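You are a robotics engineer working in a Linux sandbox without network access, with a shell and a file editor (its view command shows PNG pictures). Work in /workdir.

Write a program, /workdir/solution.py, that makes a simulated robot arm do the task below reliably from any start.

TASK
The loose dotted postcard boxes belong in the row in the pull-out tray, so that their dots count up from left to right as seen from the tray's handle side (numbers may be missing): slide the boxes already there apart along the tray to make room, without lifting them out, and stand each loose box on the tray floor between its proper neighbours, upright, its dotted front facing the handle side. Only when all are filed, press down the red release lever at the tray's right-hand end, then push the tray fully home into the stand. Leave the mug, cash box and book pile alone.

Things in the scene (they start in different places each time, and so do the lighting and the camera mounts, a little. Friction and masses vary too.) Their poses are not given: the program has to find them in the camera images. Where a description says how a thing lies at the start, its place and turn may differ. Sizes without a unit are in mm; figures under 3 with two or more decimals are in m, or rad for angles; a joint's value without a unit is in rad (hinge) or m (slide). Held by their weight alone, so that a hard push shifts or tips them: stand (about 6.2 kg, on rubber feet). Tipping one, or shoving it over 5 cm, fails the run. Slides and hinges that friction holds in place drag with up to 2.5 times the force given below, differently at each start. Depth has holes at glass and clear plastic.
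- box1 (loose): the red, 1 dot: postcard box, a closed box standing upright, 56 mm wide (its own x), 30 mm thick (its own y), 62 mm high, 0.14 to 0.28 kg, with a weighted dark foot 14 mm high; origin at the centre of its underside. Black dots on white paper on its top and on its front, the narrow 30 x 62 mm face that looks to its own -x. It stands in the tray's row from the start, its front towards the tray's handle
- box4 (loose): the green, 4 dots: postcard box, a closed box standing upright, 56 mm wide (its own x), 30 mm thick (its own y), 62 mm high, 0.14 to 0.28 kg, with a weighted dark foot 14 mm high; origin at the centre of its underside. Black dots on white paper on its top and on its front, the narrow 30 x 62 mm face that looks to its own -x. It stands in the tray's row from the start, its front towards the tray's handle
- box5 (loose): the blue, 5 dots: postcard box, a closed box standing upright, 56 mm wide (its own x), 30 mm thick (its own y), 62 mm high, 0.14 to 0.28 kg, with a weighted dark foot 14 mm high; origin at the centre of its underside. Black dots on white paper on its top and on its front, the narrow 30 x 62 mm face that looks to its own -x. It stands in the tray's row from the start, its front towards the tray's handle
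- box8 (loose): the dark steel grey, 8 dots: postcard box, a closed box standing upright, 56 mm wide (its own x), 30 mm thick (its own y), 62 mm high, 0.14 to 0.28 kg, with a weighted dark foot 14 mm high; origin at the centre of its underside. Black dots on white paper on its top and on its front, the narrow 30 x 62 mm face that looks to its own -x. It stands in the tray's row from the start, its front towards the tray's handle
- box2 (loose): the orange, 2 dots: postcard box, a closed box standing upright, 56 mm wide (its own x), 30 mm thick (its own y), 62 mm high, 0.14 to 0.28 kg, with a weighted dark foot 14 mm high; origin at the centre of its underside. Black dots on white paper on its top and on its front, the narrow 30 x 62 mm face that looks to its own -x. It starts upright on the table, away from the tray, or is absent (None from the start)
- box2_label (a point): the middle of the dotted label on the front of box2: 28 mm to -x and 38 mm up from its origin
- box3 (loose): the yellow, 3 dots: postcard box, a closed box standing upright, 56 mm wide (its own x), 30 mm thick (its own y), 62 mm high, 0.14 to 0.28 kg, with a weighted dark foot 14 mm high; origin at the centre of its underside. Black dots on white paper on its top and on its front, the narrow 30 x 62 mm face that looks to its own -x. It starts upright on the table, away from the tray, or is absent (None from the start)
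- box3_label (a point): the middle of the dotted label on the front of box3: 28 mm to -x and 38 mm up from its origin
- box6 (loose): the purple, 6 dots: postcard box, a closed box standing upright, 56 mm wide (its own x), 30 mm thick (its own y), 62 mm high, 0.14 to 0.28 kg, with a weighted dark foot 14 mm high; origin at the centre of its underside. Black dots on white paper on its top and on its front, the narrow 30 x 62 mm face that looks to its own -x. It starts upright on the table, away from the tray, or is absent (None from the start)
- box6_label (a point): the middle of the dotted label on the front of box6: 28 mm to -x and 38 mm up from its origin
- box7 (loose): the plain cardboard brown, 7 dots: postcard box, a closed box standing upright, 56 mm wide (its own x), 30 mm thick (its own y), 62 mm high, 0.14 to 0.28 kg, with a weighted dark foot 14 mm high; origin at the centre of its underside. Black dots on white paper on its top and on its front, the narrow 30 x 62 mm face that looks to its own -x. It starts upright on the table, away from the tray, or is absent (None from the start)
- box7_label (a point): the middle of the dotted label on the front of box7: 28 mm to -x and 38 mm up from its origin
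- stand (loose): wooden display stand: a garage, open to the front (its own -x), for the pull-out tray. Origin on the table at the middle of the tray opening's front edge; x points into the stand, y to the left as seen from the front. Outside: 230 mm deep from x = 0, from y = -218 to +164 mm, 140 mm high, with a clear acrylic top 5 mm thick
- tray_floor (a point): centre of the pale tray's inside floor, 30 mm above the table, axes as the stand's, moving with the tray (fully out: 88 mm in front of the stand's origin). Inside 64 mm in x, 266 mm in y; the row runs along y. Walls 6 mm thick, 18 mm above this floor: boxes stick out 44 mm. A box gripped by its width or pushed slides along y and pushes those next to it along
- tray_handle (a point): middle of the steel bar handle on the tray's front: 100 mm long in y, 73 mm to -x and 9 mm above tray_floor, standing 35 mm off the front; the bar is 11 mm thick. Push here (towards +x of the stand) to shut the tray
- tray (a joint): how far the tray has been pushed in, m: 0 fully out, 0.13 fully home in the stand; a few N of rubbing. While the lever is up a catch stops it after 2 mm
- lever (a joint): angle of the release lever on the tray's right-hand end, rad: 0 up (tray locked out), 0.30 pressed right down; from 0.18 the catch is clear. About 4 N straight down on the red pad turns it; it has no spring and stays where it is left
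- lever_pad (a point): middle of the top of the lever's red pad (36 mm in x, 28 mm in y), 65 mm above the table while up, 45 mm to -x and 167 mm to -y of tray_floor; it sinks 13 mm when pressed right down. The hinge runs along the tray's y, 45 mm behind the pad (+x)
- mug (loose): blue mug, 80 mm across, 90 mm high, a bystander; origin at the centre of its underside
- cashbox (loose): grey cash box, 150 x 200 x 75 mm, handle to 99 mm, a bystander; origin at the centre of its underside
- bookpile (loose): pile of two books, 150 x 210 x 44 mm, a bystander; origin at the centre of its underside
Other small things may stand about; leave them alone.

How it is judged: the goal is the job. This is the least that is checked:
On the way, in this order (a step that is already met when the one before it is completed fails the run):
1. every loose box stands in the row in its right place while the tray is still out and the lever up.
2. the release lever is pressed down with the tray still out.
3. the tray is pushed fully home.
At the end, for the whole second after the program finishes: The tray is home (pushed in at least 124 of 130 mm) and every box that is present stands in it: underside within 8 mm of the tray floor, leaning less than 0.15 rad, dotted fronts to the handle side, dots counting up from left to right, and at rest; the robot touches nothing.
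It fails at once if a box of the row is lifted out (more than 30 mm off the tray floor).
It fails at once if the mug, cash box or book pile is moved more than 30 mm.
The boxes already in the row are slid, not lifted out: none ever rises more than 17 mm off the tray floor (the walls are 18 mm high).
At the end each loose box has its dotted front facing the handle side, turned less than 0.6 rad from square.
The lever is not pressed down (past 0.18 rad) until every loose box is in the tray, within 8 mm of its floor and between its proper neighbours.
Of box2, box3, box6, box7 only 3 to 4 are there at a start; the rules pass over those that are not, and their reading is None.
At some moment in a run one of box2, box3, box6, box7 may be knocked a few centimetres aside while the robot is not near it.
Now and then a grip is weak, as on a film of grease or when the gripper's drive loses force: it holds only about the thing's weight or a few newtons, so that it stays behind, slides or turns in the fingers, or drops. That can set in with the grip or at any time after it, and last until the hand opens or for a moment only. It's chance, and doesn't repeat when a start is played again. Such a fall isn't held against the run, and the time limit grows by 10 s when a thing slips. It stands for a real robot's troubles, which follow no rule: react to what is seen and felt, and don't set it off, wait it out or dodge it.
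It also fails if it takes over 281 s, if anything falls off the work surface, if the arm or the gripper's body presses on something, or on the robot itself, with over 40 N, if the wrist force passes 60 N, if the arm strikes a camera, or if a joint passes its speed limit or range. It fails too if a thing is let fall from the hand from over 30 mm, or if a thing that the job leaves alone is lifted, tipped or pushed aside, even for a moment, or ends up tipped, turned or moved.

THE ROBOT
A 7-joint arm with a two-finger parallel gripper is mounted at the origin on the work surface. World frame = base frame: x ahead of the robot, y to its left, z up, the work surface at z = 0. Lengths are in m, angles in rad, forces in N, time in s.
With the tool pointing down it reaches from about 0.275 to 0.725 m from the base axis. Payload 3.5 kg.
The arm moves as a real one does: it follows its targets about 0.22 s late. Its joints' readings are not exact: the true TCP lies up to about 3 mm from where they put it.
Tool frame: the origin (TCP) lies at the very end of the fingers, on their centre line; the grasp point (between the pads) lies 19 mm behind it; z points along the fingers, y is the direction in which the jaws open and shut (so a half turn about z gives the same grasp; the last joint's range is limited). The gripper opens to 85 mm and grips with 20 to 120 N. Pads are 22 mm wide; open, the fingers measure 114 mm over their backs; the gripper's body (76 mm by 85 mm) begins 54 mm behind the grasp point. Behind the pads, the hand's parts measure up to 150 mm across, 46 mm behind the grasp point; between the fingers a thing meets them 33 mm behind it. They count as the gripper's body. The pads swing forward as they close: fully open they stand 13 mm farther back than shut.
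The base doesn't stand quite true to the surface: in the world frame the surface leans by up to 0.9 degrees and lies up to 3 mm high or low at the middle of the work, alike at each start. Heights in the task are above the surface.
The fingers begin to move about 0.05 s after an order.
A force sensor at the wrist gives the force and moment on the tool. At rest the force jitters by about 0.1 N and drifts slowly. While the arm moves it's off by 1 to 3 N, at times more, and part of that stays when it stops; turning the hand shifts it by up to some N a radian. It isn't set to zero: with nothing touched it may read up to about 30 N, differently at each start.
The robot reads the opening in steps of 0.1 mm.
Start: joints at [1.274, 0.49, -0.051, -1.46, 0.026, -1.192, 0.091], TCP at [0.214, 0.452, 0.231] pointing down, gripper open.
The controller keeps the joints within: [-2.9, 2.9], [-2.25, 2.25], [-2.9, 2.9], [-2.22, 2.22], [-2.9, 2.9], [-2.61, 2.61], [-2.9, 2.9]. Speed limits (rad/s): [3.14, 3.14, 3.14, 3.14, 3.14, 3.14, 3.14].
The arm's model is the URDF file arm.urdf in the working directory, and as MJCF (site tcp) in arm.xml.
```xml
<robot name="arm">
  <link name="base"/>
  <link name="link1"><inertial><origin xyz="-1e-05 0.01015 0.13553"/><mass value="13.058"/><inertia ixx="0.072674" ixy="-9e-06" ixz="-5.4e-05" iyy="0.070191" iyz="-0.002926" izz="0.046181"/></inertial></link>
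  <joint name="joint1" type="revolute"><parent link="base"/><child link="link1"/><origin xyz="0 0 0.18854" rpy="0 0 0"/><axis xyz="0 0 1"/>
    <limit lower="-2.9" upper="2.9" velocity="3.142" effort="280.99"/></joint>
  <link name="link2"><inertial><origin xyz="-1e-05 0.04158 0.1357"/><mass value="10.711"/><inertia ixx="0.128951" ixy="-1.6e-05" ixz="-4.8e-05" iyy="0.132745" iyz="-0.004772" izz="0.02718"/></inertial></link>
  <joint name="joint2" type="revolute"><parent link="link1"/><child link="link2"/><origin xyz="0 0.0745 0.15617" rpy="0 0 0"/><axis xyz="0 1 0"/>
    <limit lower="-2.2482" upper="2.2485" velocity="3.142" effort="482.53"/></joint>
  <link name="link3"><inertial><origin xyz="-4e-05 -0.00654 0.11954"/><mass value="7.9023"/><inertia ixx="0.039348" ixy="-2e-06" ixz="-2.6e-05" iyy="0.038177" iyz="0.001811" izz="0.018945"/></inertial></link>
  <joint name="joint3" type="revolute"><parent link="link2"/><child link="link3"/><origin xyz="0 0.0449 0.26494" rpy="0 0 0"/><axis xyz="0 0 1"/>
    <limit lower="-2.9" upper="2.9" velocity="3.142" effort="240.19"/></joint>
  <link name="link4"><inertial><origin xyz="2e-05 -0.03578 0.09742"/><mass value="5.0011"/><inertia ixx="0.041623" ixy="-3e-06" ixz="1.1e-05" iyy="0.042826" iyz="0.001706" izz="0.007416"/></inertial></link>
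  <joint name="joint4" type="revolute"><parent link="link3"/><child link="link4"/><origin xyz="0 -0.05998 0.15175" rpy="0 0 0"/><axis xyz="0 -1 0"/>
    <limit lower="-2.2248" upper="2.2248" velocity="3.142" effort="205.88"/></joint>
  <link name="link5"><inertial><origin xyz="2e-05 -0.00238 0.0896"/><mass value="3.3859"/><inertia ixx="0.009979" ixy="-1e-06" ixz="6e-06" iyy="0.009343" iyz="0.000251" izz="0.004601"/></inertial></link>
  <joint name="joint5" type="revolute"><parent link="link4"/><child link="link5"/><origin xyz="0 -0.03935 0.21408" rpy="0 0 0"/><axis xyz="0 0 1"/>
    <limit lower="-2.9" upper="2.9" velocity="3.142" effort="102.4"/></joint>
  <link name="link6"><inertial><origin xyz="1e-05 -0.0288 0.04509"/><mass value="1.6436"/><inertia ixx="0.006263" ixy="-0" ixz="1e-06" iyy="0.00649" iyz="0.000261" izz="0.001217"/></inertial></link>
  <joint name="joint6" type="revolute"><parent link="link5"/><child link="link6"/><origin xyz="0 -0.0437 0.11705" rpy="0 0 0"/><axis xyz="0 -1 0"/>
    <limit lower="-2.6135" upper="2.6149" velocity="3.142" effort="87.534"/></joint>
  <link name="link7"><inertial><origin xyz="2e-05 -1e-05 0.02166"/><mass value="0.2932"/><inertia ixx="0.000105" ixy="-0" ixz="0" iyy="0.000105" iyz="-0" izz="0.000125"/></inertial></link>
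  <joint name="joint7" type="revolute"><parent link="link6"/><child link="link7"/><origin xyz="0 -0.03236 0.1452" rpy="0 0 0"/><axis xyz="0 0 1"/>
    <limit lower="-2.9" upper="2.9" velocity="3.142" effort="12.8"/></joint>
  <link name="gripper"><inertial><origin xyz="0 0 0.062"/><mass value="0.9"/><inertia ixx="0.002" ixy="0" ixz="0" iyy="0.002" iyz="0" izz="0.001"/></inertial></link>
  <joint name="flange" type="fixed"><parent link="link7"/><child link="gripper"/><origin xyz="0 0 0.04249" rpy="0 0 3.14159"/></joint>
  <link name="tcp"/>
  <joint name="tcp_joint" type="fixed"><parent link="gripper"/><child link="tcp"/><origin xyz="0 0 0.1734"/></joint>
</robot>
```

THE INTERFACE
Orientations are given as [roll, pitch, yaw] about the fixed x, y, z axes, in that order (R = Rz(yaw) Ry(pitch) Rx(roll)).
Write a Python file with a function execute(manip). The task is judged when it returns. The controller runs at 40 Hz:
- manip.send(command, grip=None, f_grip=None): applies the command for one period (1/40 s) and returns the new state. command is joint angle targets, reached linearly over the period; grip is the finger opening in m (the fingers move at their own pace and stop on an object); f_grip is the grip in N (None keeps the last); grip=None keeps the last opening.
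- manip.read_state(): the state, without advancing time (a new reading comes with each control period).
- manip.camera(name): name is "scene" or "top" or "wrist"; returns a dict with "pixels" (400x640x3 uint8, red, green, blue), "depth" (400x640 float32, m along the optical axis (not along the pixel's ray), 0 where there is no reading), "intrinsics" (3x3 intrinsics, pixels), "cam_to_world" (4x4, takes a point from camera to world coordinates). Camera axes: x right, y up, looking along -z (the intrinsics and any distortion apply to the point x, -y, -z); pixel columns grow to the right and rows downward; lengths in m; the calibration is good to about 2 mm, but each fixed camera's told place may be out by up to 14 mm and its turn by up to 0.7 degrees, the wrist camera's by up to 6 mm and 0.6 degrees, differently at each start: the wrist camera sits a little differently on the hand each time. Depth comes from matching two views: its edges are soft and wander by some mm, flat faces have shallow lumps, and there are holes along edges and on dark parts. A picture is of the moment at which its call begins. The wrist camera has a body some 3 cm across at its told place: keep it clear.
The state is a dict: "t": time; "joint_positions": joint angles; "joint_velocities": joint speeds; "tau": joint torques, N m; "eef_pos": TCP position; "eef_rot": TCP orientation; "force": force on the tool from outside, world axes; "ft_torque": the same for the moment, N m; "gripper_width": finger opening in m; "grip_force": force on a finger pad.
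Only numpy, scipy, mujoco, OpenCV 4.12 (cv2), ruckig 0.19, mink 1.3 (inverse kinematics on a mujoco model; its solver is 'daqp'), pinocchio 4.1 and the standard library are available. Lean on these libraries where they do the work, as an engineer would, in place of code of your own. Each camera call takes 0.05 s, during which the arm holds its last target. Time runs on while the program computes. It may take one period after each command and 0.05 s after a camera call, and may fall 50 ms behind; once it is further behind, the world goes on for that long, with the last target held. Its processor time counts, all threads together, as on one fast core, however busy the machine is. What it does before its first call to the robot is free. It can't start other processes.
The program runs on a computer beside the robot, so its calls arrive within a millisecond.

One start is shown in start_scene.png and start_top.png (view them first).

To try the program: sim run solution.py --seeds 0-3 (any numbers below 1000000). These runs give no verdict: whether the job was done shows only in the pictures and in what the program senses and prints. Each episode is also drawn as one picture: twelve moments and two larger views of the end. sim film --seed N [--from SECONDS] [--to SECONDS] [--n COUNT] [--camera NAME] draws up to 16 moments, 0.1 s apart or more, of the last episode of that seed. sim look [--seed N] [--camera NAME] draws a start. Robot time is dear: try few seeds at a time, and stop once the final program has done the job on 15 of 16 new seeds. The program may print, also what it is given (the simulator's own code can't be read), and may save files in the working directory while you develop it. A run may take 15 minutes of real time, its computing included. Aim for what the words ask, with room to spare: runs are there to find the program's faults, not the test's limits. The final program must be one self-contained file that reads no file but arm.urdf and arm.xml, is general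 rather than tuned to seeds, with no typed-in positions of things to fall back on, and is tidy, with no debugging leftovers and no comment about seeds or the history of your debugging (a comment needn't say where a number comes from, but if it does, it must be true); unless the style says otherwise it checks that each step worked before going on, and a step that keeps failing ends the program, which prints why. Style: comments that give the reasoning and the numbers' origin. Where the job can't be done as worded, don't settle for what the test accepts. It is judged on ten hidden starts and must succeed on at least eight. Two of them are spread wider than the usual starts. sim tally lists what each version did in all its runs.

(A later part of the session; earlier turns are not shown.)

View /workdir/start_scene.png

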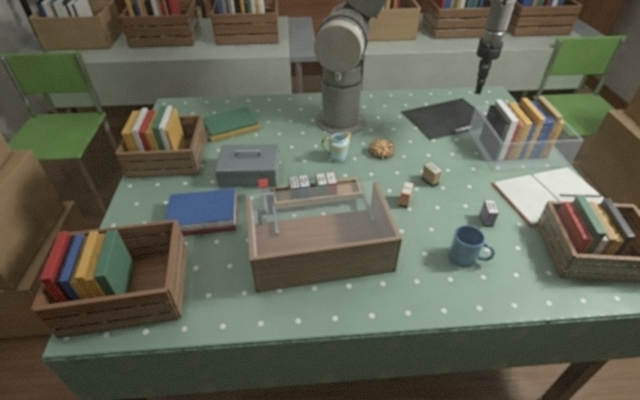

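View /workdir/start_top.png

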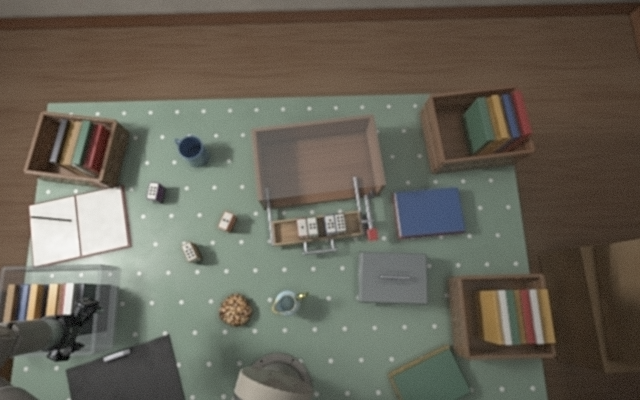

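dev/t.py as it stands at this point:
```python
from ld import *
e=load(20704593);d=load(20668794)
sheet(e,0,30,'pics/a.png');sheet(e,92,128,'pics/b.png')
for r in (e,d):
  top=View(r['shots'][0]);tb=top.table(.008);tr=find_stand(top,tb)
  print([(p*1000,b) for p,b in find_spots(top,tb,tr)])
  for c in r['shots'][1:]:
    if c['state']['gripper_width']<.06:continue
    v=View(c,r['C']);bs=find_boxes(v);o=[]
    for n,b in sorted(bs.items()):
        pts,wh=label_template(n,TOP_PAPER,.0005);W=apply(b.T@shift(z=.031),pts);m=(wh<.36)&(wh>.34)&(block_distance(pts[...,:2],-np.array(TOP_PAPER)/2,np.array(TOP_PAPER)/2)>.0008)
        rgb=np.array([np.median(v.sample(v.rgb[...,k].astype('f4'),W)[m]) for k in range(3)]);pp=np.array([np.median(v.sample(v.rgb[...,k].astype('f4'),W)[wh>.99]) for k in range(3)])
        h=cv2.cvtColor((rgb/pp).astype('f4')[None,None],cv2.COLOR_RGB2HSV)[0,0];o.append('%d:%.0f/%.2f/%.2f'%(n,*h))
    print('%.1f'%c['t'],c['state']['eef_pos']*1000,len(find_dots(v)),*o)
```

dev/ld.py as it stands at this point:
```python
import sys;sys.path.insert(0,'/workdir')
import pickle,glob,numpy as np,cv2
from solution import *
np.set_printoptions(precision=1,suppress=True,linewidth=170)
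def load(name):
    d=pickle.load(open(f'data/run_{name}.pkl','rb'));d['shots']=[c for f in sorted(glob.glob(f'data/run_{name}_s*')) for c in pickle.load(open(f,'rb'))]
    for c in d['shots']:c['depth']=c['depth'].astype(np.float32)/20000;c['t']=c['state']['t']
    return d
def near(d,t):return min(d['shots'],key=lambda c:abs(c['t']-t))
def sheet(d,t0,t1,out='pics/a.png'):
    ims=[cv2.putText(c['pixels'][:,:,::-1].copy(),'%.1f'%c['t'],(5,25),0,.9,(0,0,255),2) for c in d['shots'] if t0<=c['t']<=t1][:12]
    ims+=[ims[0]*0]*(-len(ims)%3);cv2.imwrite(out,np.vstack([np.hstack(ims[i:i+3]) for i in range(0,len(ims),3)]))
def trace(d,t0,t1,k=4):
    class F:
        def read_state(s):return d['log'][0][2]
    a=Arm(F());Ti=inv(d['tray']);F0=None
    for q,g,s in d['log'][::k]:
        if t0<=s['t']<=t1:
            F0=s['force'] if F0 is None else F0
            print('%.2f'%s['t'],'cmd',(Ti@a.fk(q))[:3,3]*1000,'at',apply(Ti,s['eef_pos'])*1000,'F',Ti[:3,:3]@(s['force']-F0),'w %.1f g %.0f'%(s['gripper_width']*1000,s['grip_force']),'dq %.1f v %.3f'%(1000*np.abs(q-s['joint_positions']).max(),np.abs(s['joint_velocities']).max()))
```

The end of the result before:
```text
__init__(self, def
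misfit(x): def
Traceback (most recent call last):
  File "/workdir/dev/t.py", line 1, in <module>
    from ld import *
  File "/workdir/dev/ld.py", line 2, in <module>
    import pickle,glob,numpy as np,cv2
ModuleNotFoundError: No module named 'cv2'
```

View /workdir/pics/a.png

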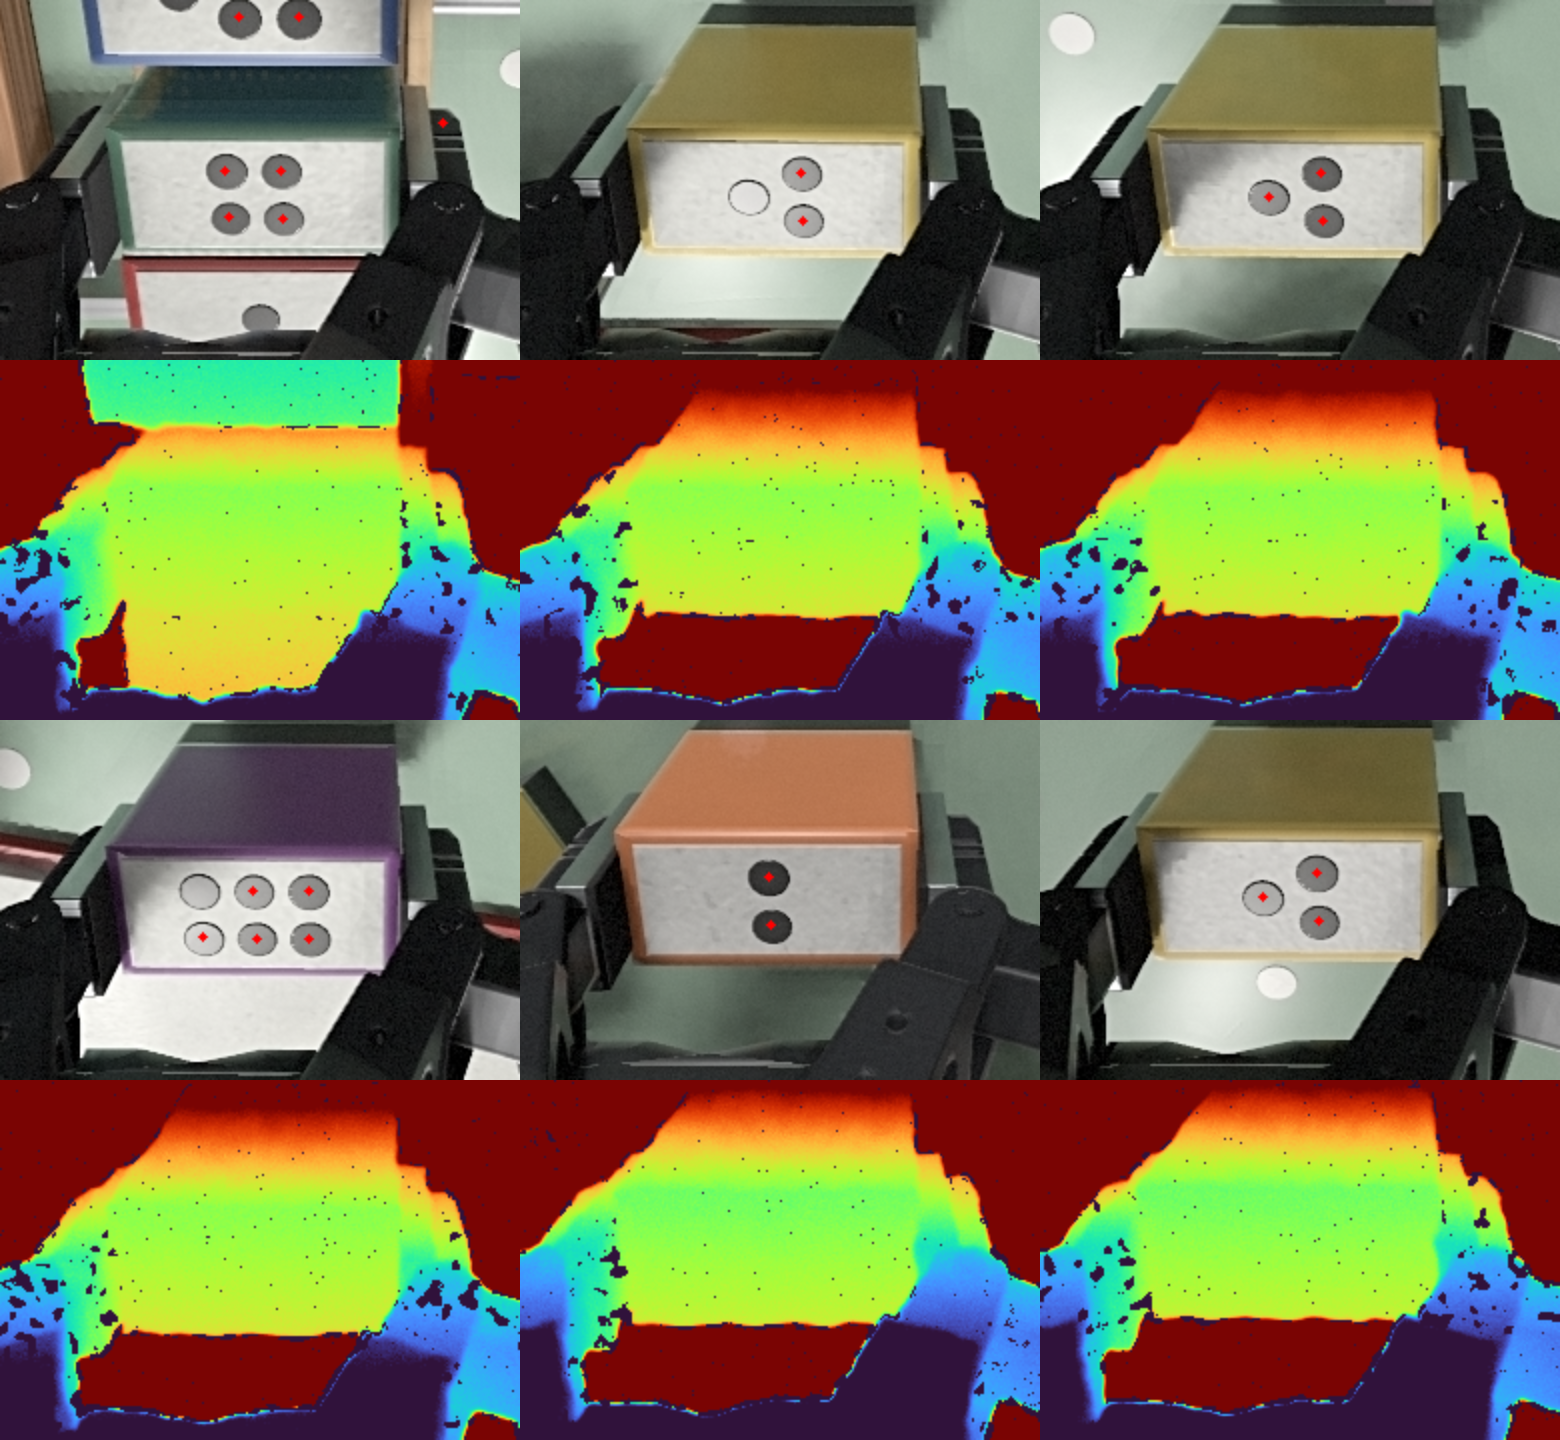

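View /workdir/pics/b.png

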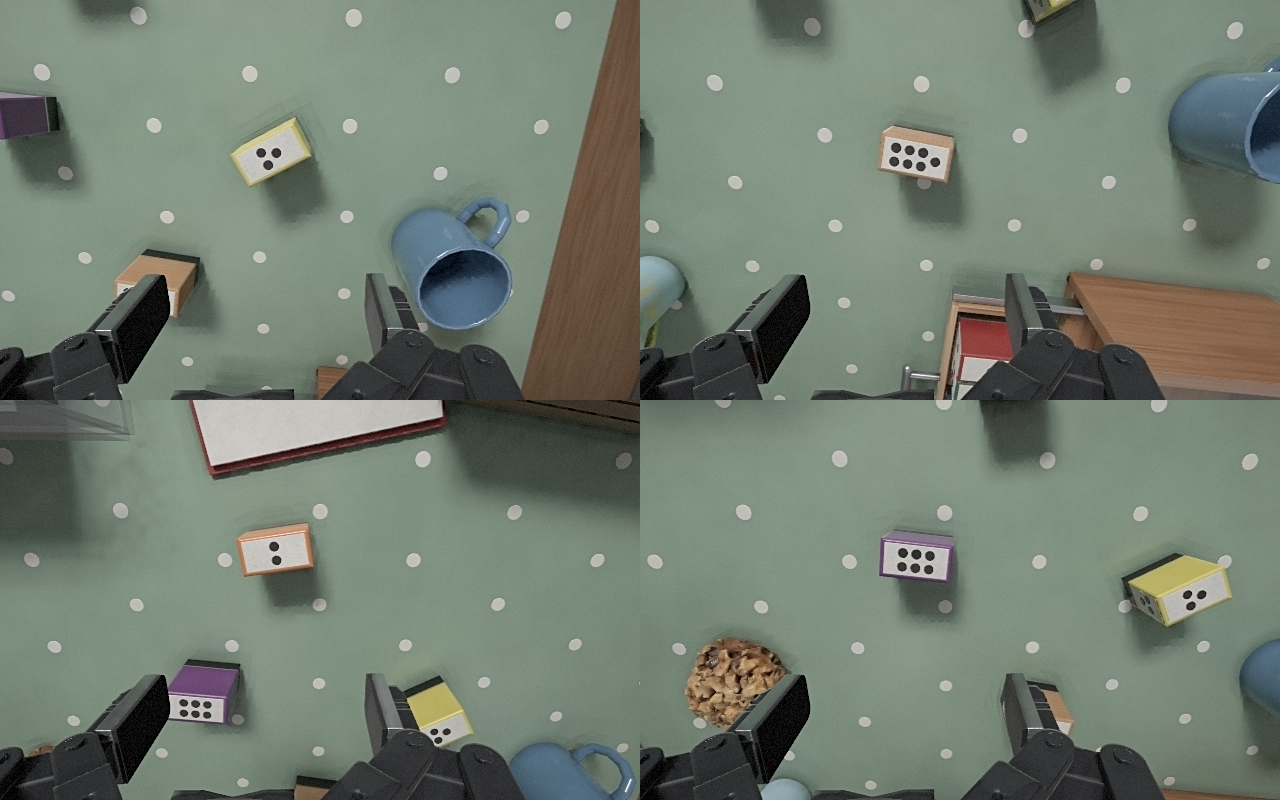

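```bash
cd /workdir; python3 dev/t.py
```

View /workdir/pics/a.png

View /workdir/pics/b.png

```text
[(array([552.4, 208.5,  47.7]), np.True_), (array([448.1, 196.4,  50.2]), np.True_), (array([595.8, 301.2,  44.7]), np.True_), (array([268.4, -50.4,  62.5]), np.True_), (array([742.9, 272.1,  44.7]), np.False_), (array([244.9, 119.4,  41.5]), np.False_), (array([650.2, 522.9,  54.6]), np.False_), (array([ 686.1, -268. ,   59.9]), np.False_), (array([ 660. , -531.8,   78.4]), np.False_), (array([ 198.2, -619. ,   89.9]), np.False_)]
0.1 [211.4 448.8 225.4] 8 3:44/0.23/0.88
3.1 [585.9 -58.4 224.1] 19 1:7/0.48/0.63 4:106/0.15/0.51 5:227/0.24/0.50 8:31/0.30/0.24
5.2 [503.2 -37.8 202. ] 21 1:9/0.46/0.63 4:120/0.13/0.49 5:221/0.36/0.51 8:36/0.26/0.18
7.3 [585.9 -58.9 224.2] 18 1:7/0.28/0.63 4:89/0.09/0.53 5:222/0.22/0.51 8:36/0.09/0.25
7.7 [585.9 -58.8 224.2] 18 1:14/0.30/0.62 4:90/0.08/0.52 5:222/0.20/0.50 8:39/0.09/0.26
10.3 [358.7 223.7 187.2] 23 2:26/0.34/0.81 3:47/0.29/0.90
12.3 [509.1 322.5 186.7] 12 2:21/0.45/0.83 6:287/0.20/0.52
14.2 [621.2 316.3 186.8] 12 2:23/0.42/0.85 3:50/0.33/0.89 6:288/0.22/0.53
16.2 [495.2 513.8 186.9] 1
20.5 [ 592.3 -133.   186.9] 19 4:138/0.11/0.54 5:219/0.28/0.51 8:132/0.03/0.29
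23.4 [ 611.1 -376.7  186.7] 1
26.9 [ 239.7 -470.1  186.8] 1
29.6 [323.2 -30.3 186.6] 3
33.6 [584.1 -14.1 135.6] 20 1:3/0.50/0.66 4:141/0.20/0.55 5:224/0.32/0.56 8:63/0.13/0.25
44.8 [503.7 -29.3 198.2] 22 1:8/0.45/0.64 4:131/0.17/0.50 5:225/0.36/0.54 8:41/0.11/0.17
46.9 [553.9 220.6 128.5] 6 2:23/0.45/0.85
62.9 [503.5 -29.1 198.1] 25 1:7/0.46/0.65 2:21/0.49/0.87 4:130/0.18/0.52 5:232/0.20/0.53 8:34/0.14/0.18
65.5 [449.1 205.8 129.9] 4 3:56/0.27/0.86
81.5 [503.6 -29.5 198.1] 23 1:6/0.44/0.64 2:21/0.49/0.87 3:43/0.39/0.92 4:130/0.17/0.51 5:232/0.21/0.53 8:63/0.08/0.18
84.0 [ 586.5 -128.4  136.6] 23 3:44/0.39/0.95 4:143/0.20/0.54 5:219/0.37/0.59 8:119/0.03/0.24
94.1 [503.4 -29.7 198.2] 25 1:6/0.48/0.62 2:21/0.48/0.86 3:40/0.39/0.92 4:129/0.17/0.51 5:224/0.33/0.47 8:39/0.13/0.17
96.5 [409.  308.9 186.8] 9
98.8 [664.9 196.  186.9] 7 6:287/0.24/0.59
101.1 [414.3 368.6 186.8] 6 6:288/0.28/0.56
103.2 [615.4 280.7 186.8] 6 6:287/0.26/0.55
104.8 [505.5 284.7 186.8] 8 6:289/0.25/0.52
126.9 [326.  144.8 186.7] 13 1:4/0.43/0.66 6:287/0.27/0.52
128.5 [248.9 169.8 186.8] 9 6:288/0.26/0.54
130.5 [499.2 168.5 186.7] 8 6:289/0.30/0.56
132.3 [369.4 252.3 131.1] 8 6:287/0.28/0.51
148.6 [503.6 -29.4 198.1] 29 1:6/0.50/0.61 2:20/0.48/0.85 3:40/0.38/0.93 4:123/0.16/0.50 5:225/0.35/0.47 6:312/0.32/0.50 8:43/0.18/0.20
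159.8 [503.6 -29.8 198.3] 29 1:6/0.49/0.61 2:21/0.48/0.85 3:40/0.39/0.92 4:127/0.17/0.50 5:222/0.32/0.46 6:313/0.31/0.51 8:73/0.07/0.18
159.8 [503.6 -29.7 198.3] 30 1:5/0.49/0.61 2:21/0.48/0.85 3:40/0.39/0.92 4:127/0.18/0.50 5:222/0.33/0.46 6:312/0.31/0.51 8:67/0.06/0.18
175.1 [533.5 -28.9 197.5] 0
[(array([568.3, 261. ,  61.5]), np.True_), (array([561.2, 439.2,  59.5]), np.True_), (array([480. , 352.1,  61.1]), np.True_), (array([274.6, -41.5,  74.1]), np.False_), (array([679.1, 321.1,  61.1]), np.False_), (array([ 685. , -421.7,   65.1]), np.False_), (array([650.7, 533.5,  73.5]), np.False_), (array([250.8, 127.5,  48.6]), np.False_), (array([ 668.2, -520.9,   91.6]), np.False_), (array([ 210.7, -605.9,   87.3]), np.False_)]
0.1 [211.4 448.8 225.4] 16 3:48/0.28/0.92
3.6 [ 609.4 -202.3  235. ] 20 1:5/0.42/0.68 4:98/0.15/0.53 5:225/0.24/0.55 8:30/0.22/0.37
5.7 [ 530.4 -170.5  212.3] 19 1:5/0.43/0.67 4:93/0.15/0.48 5:224/0.26/0.52 8:25/0.20/0.26
7.8 [ 609.4 -202.6  235.1] 19 1:7/0.32/0.66 4:86/0.11/0.51 5:229/0.19/0.52 8:303/0.07/0.27
8.2 [ 609.4 -202.6  235. ] 19 1:8/0.34/0.66 4:86/0.11/0.51 5:231/0.18/0.52 8:279/0.05/0.27
11.1 [473.3 280.7 186.8] 24 3:49/0.25/0.89 6:292/0.15/0.58 7:35/0.21/0.76
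13.0 [584.7 339.5 186.7] 16 3:52/0.26/0.89 7:37/0.21/0.76
16.2 [ 620.  -286.5  186.7] 8 8:230/0.02/0.28
20.9 [487.  515.3 186.8] 14 3:51/0.34/0.93 6:286/0.29/0.50
27.2 [ 611.5 -373.3  186.8] 0
30.6 [ 245.2 -465.3  186.7] 1
33.3 [ 607.9 -144.6  135.3] 19 1:1/0.38/0.69 4:144/0.17/0.52 5:220/0.35/0.58 8:221/0.06/0.23
43.0 [ 517.9 -171.2  197.9] 19 1:5/0.47/0.67 4:123/0.14/0.50 5:224/0.31/0.54 8:28/0.27/0.34
45.9 [469.2 356.3 126.7] 15 3:51/0.27/0.87
64.5 [259.3 374.6 186.7] 15 3:56/0.24/0.89
66.0 [278.  317.7 129.9] 7 3:52/0.26/0.88
83.2 [259.3 374.6 186.7] 15 3:55/0.24/0.89
86.5 [ 597.7 -222.   135.9] 19 1:3/0.41/0.58 4:142/0.15/0.53 5:221/0.28/0.58 8:205/0.05/0.27
97.5 [ 517.6 -171.4  197.9] 20 1:4/0.39/0.66 4:99/0.12/0.49 5:224/0.27/0.54 8:29/0.19/0.31
99.9 [ 594.5 -251.5  136.1] 14 5:224/0.37/0.62 8:26/0.13/0.37
108.8 [ 517.9 -171.1  198.1] 20 1:3/0.39/0.67 4:117/0.11/0.49 5:226/0.28/0.53 8:26/0.27/0.35
111.2 [ 593.9 -252.7  136.1] 16 5:223/0.35/0.60 8:29/0.11/0.34
119.8 [ 517.8 -171.6  198.1] 20 1:4/0.41/0.67 4:106/0.11/0.49 5:223/0.26/0.53 8:29/0.24/0.33
123.3 [549.9 442.3 125. ] 14 6:290/0.25/0.52
```

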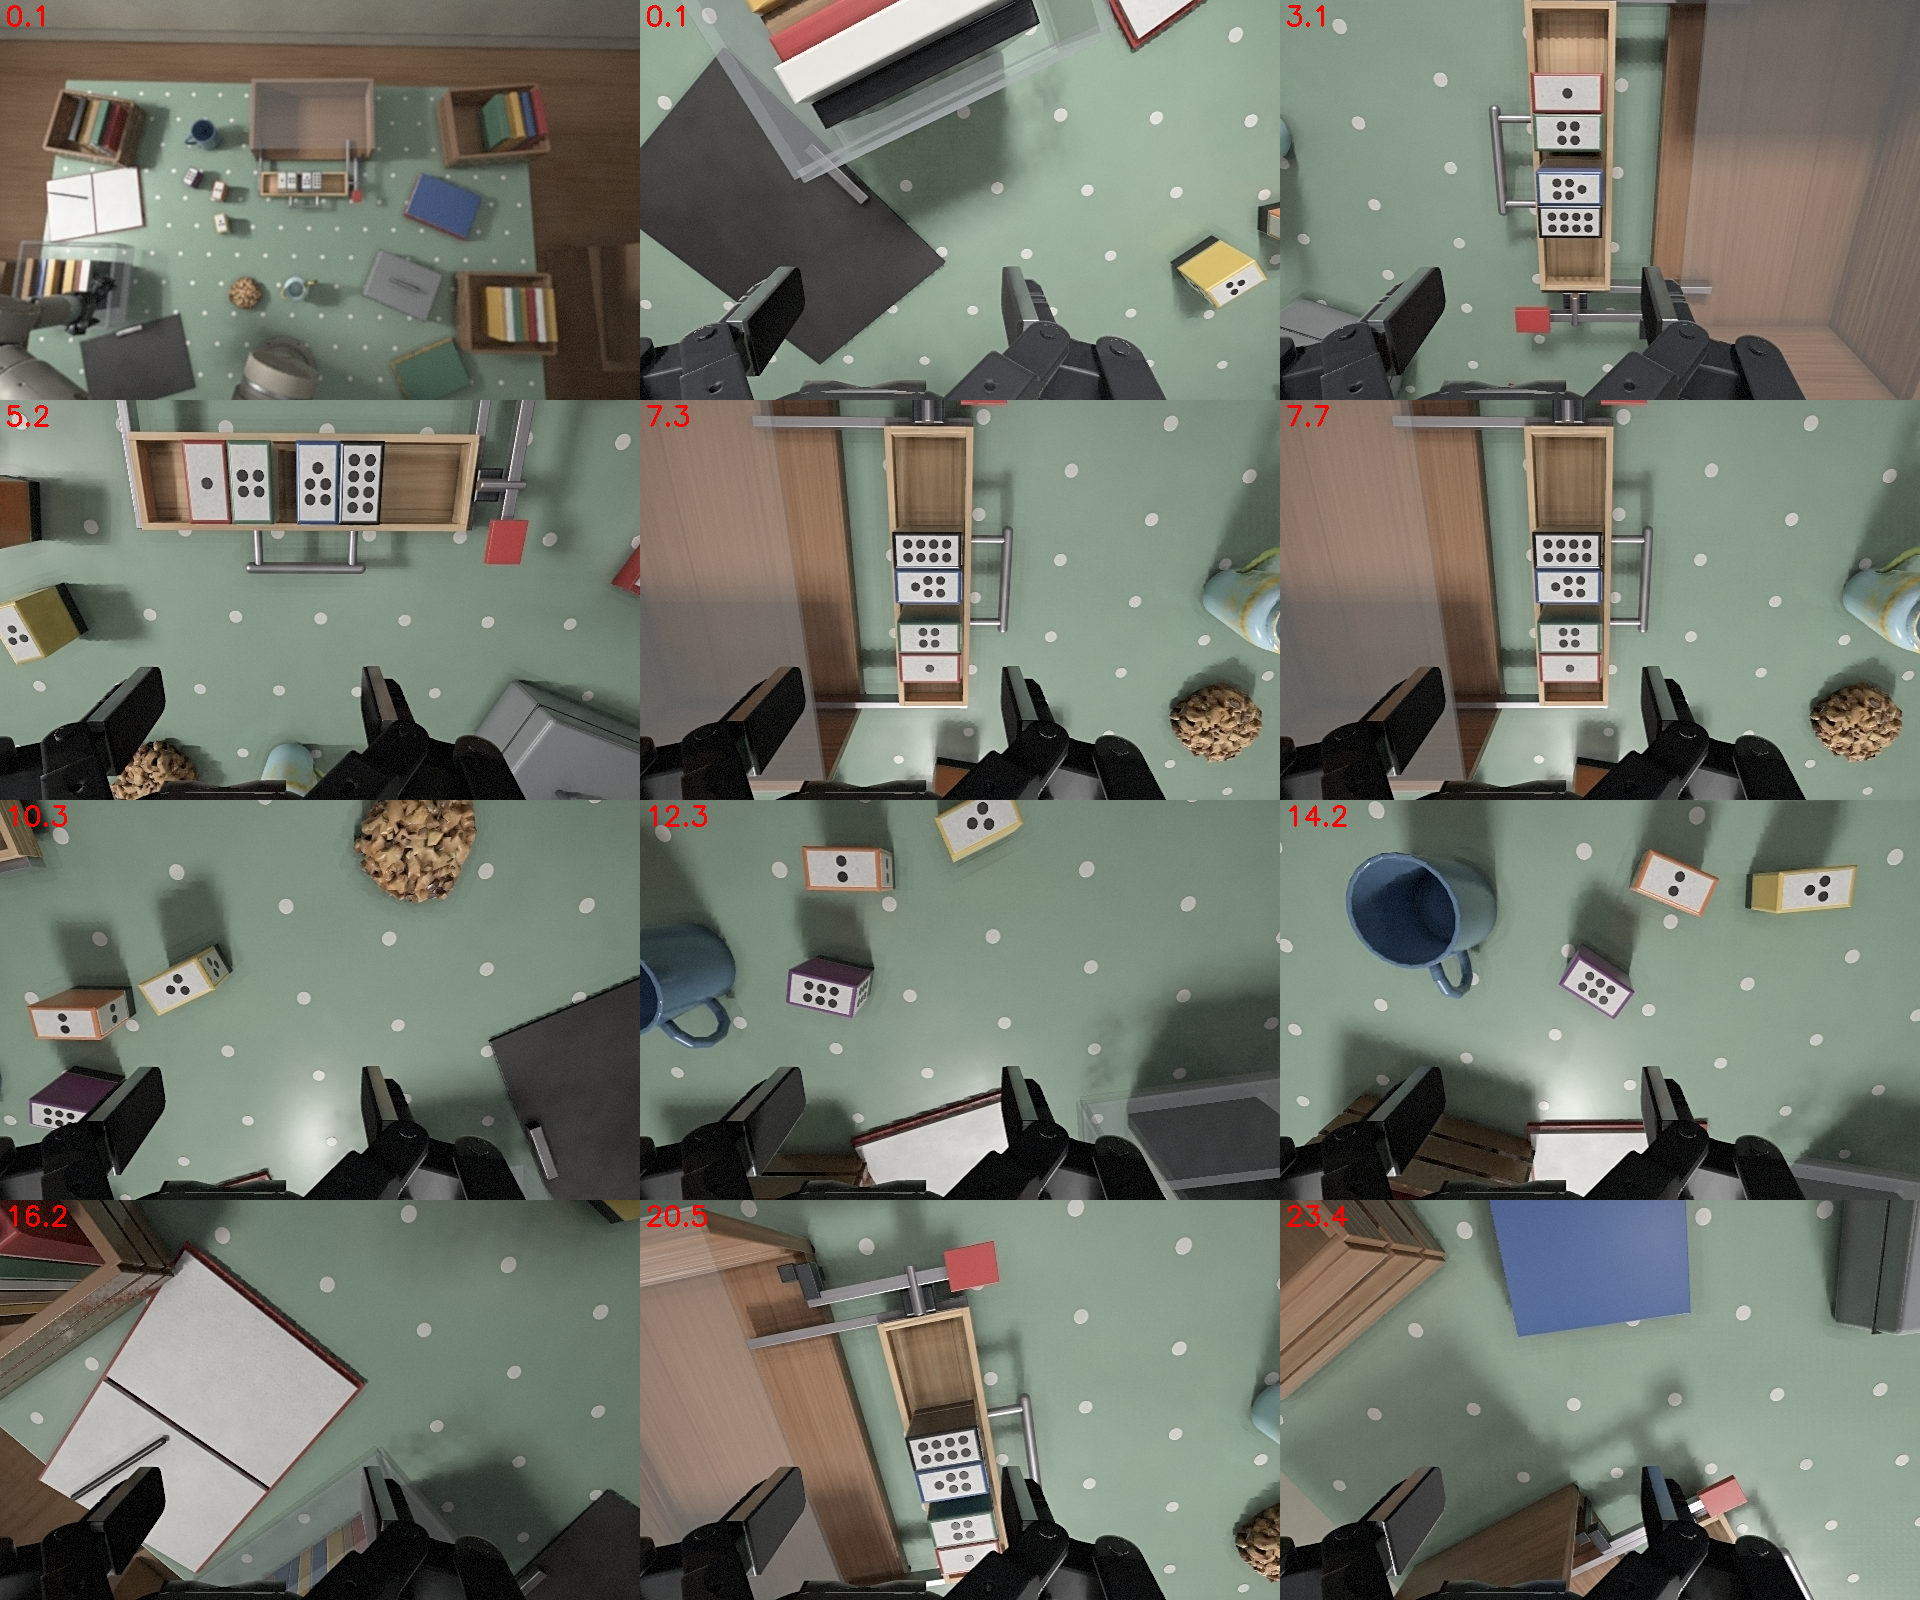

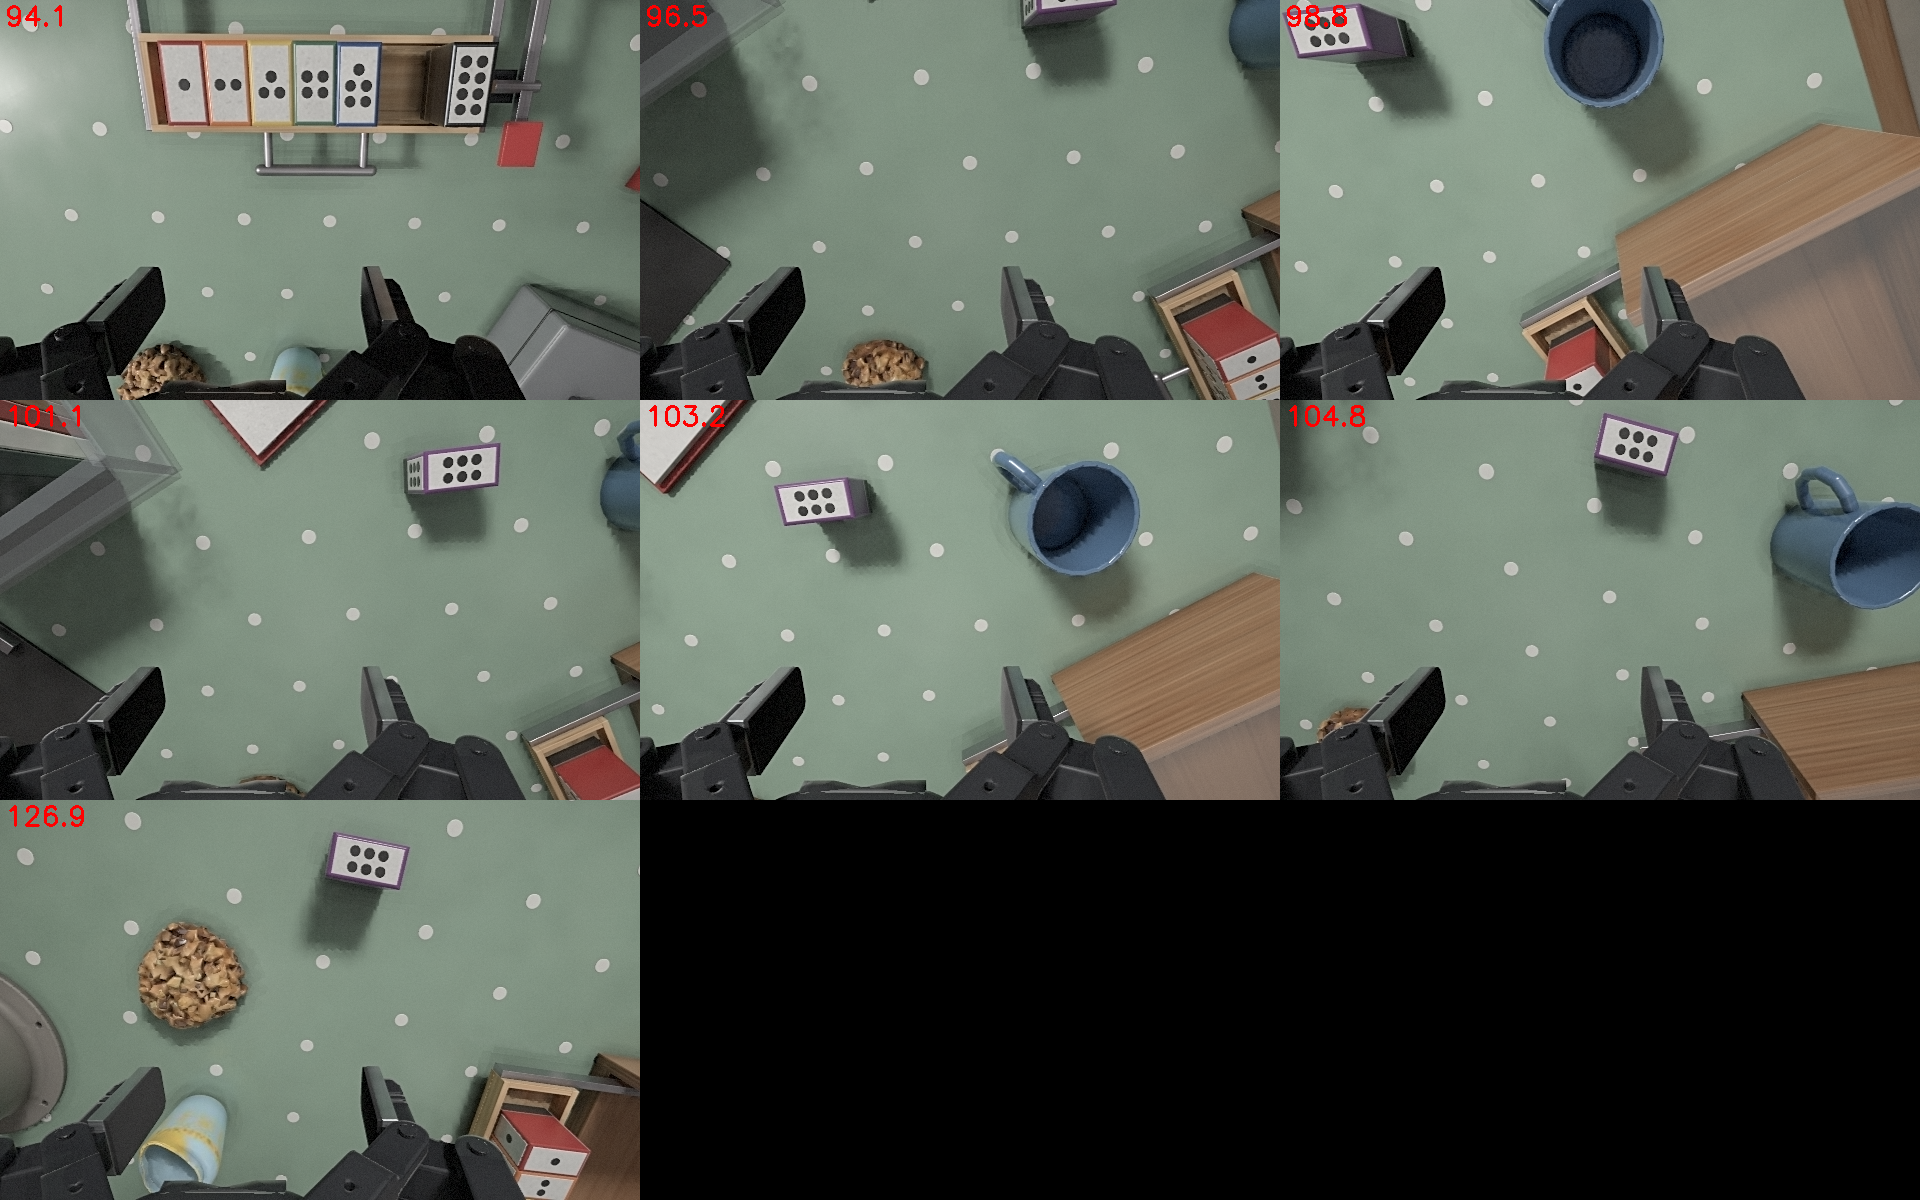

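```bash
cd /workdir; cat > dev/t.py <<'E'
from ld import *
ims=[]
for f in sorted(glob.glob('data/cap0*')):
    top=View(pickle.load(open(f,'rb'))['top']);tb=top.table(.008);tr=find_stand(top,tb)
    h=apply(inv(tb),top.points)[...,2];r=norm(top.points[...,:2],axis=-1)
    flat=top.valid&(abs(h)<.008);ref=np.median(top.whiteness[flat]);print(ref,np.percentile(h[top.solid()&(abs(h)<.02)&(r<.6)],[1,16,84,95]).round(4)*1000)
    im=top.rgb[:,:,::-1].copy()//2
    im[top.solid()&(h>.008)&(h<.21)]+=np.uint8([90,0,0]);im[top.solid()&(h>.013)&(h<.21)]+=np.uint8([0,60,0])
    m=top.valid&(abs(h-.06)<.013)&(top.whiteness>1.15*ref)&(top.whiteness>.75*top.brightness)&(r<.8)&(r>.25)
    im[m]=(0,0,255);ims.append(im)
    n,l,st,_=cv2.connectedComponentsWithStats(cv2.dilate(m.astype('u1'),np.ones((3,3))));print([(m&(l==k)).sum() for k in range(1,n)])
cv2.imwrite('pics/a.png',np.vstack([np.hstack(ims[i:i+2]) for i in (0,2,4)]))
E
python3 dev/t.py
```

View /workdir/pics/a.png

```text
117.0 [-8.4 -3.7  3.4  6.2]
[np.int64(1), np.int64(3), np.int64(4), np.int64(7), np.int64(1), np.int64(6), np.int64(6), np.int64(7), np.int64(126), np.int64(129), np.int64(134), np.int64(2), np.int64(76), np.int64(49), np.int64(1), np.int64(6)]
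116.0 [-8.4 -3.8  3.7  6.7]
[np.int64(4), np.int64(132), np.int64(29), np.int64(40), np.int64(2), np.int64(11), np.int64(13), np.int64(1), np.int64(1), np.int64(10), np.int64(127), np.int64(136), np.int64(87), np.int64(63), np.int64(1), np.int64(1), np.int64(1), np.int64(1), np.int64(1)]
123.0 [-8.  -3.6  3.5  6.3]
[np.int64(109), np.int64(2), np.int64(3), np.int64(13), np.int64(1), np.int64(1), np.int64(3), np.int64(2), np.int64(2), np.int64(4), np.int64(141), np.int64(133), np.int64(144), np.int64(1), np.int64(48), np.int64(1), np.int64(1), np.int64(1), np.int64(2), np.int64(1)]
116.0 [-8.1 -3.7  3.5  6.7]
[np.int64(1), np.int64(28), np.int64(18), np.int64(109), np.int64(13), np.int64(5), np.int64(118), np.int64(1), np.int64(2), np.int64(126), np.int64(56), np.int64(4)]
116.0 [-8.4 -3.9  3.5  6.4]
[np.int64(135), np.int64(127), np.int64(2), np.int64(6), np.int64(2), np.int64(1), np.int64(5), np.int64(11), np.int64(9), np.int64(8), np.int64(134), np.int64(117), np.int64(53), np.int64(1), np.int64(2), np.int64(1), np.int64(1)]
109.0 [-8.1 -3.6  3.6  6.8]
[np.int64(2), np.int64(1), np.int64(2), np.int64(3), np.int64(1), np.int64(1), np.int64(100), np.int64(118), np.int64(11), np.int64(1), np.int64(2), np.int64(5), np.int64(9), np.int64(1), np.int64(146), np.int64(10), np.int64(8), np.int64(3), np.int64(69), np.int64(1)]
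```

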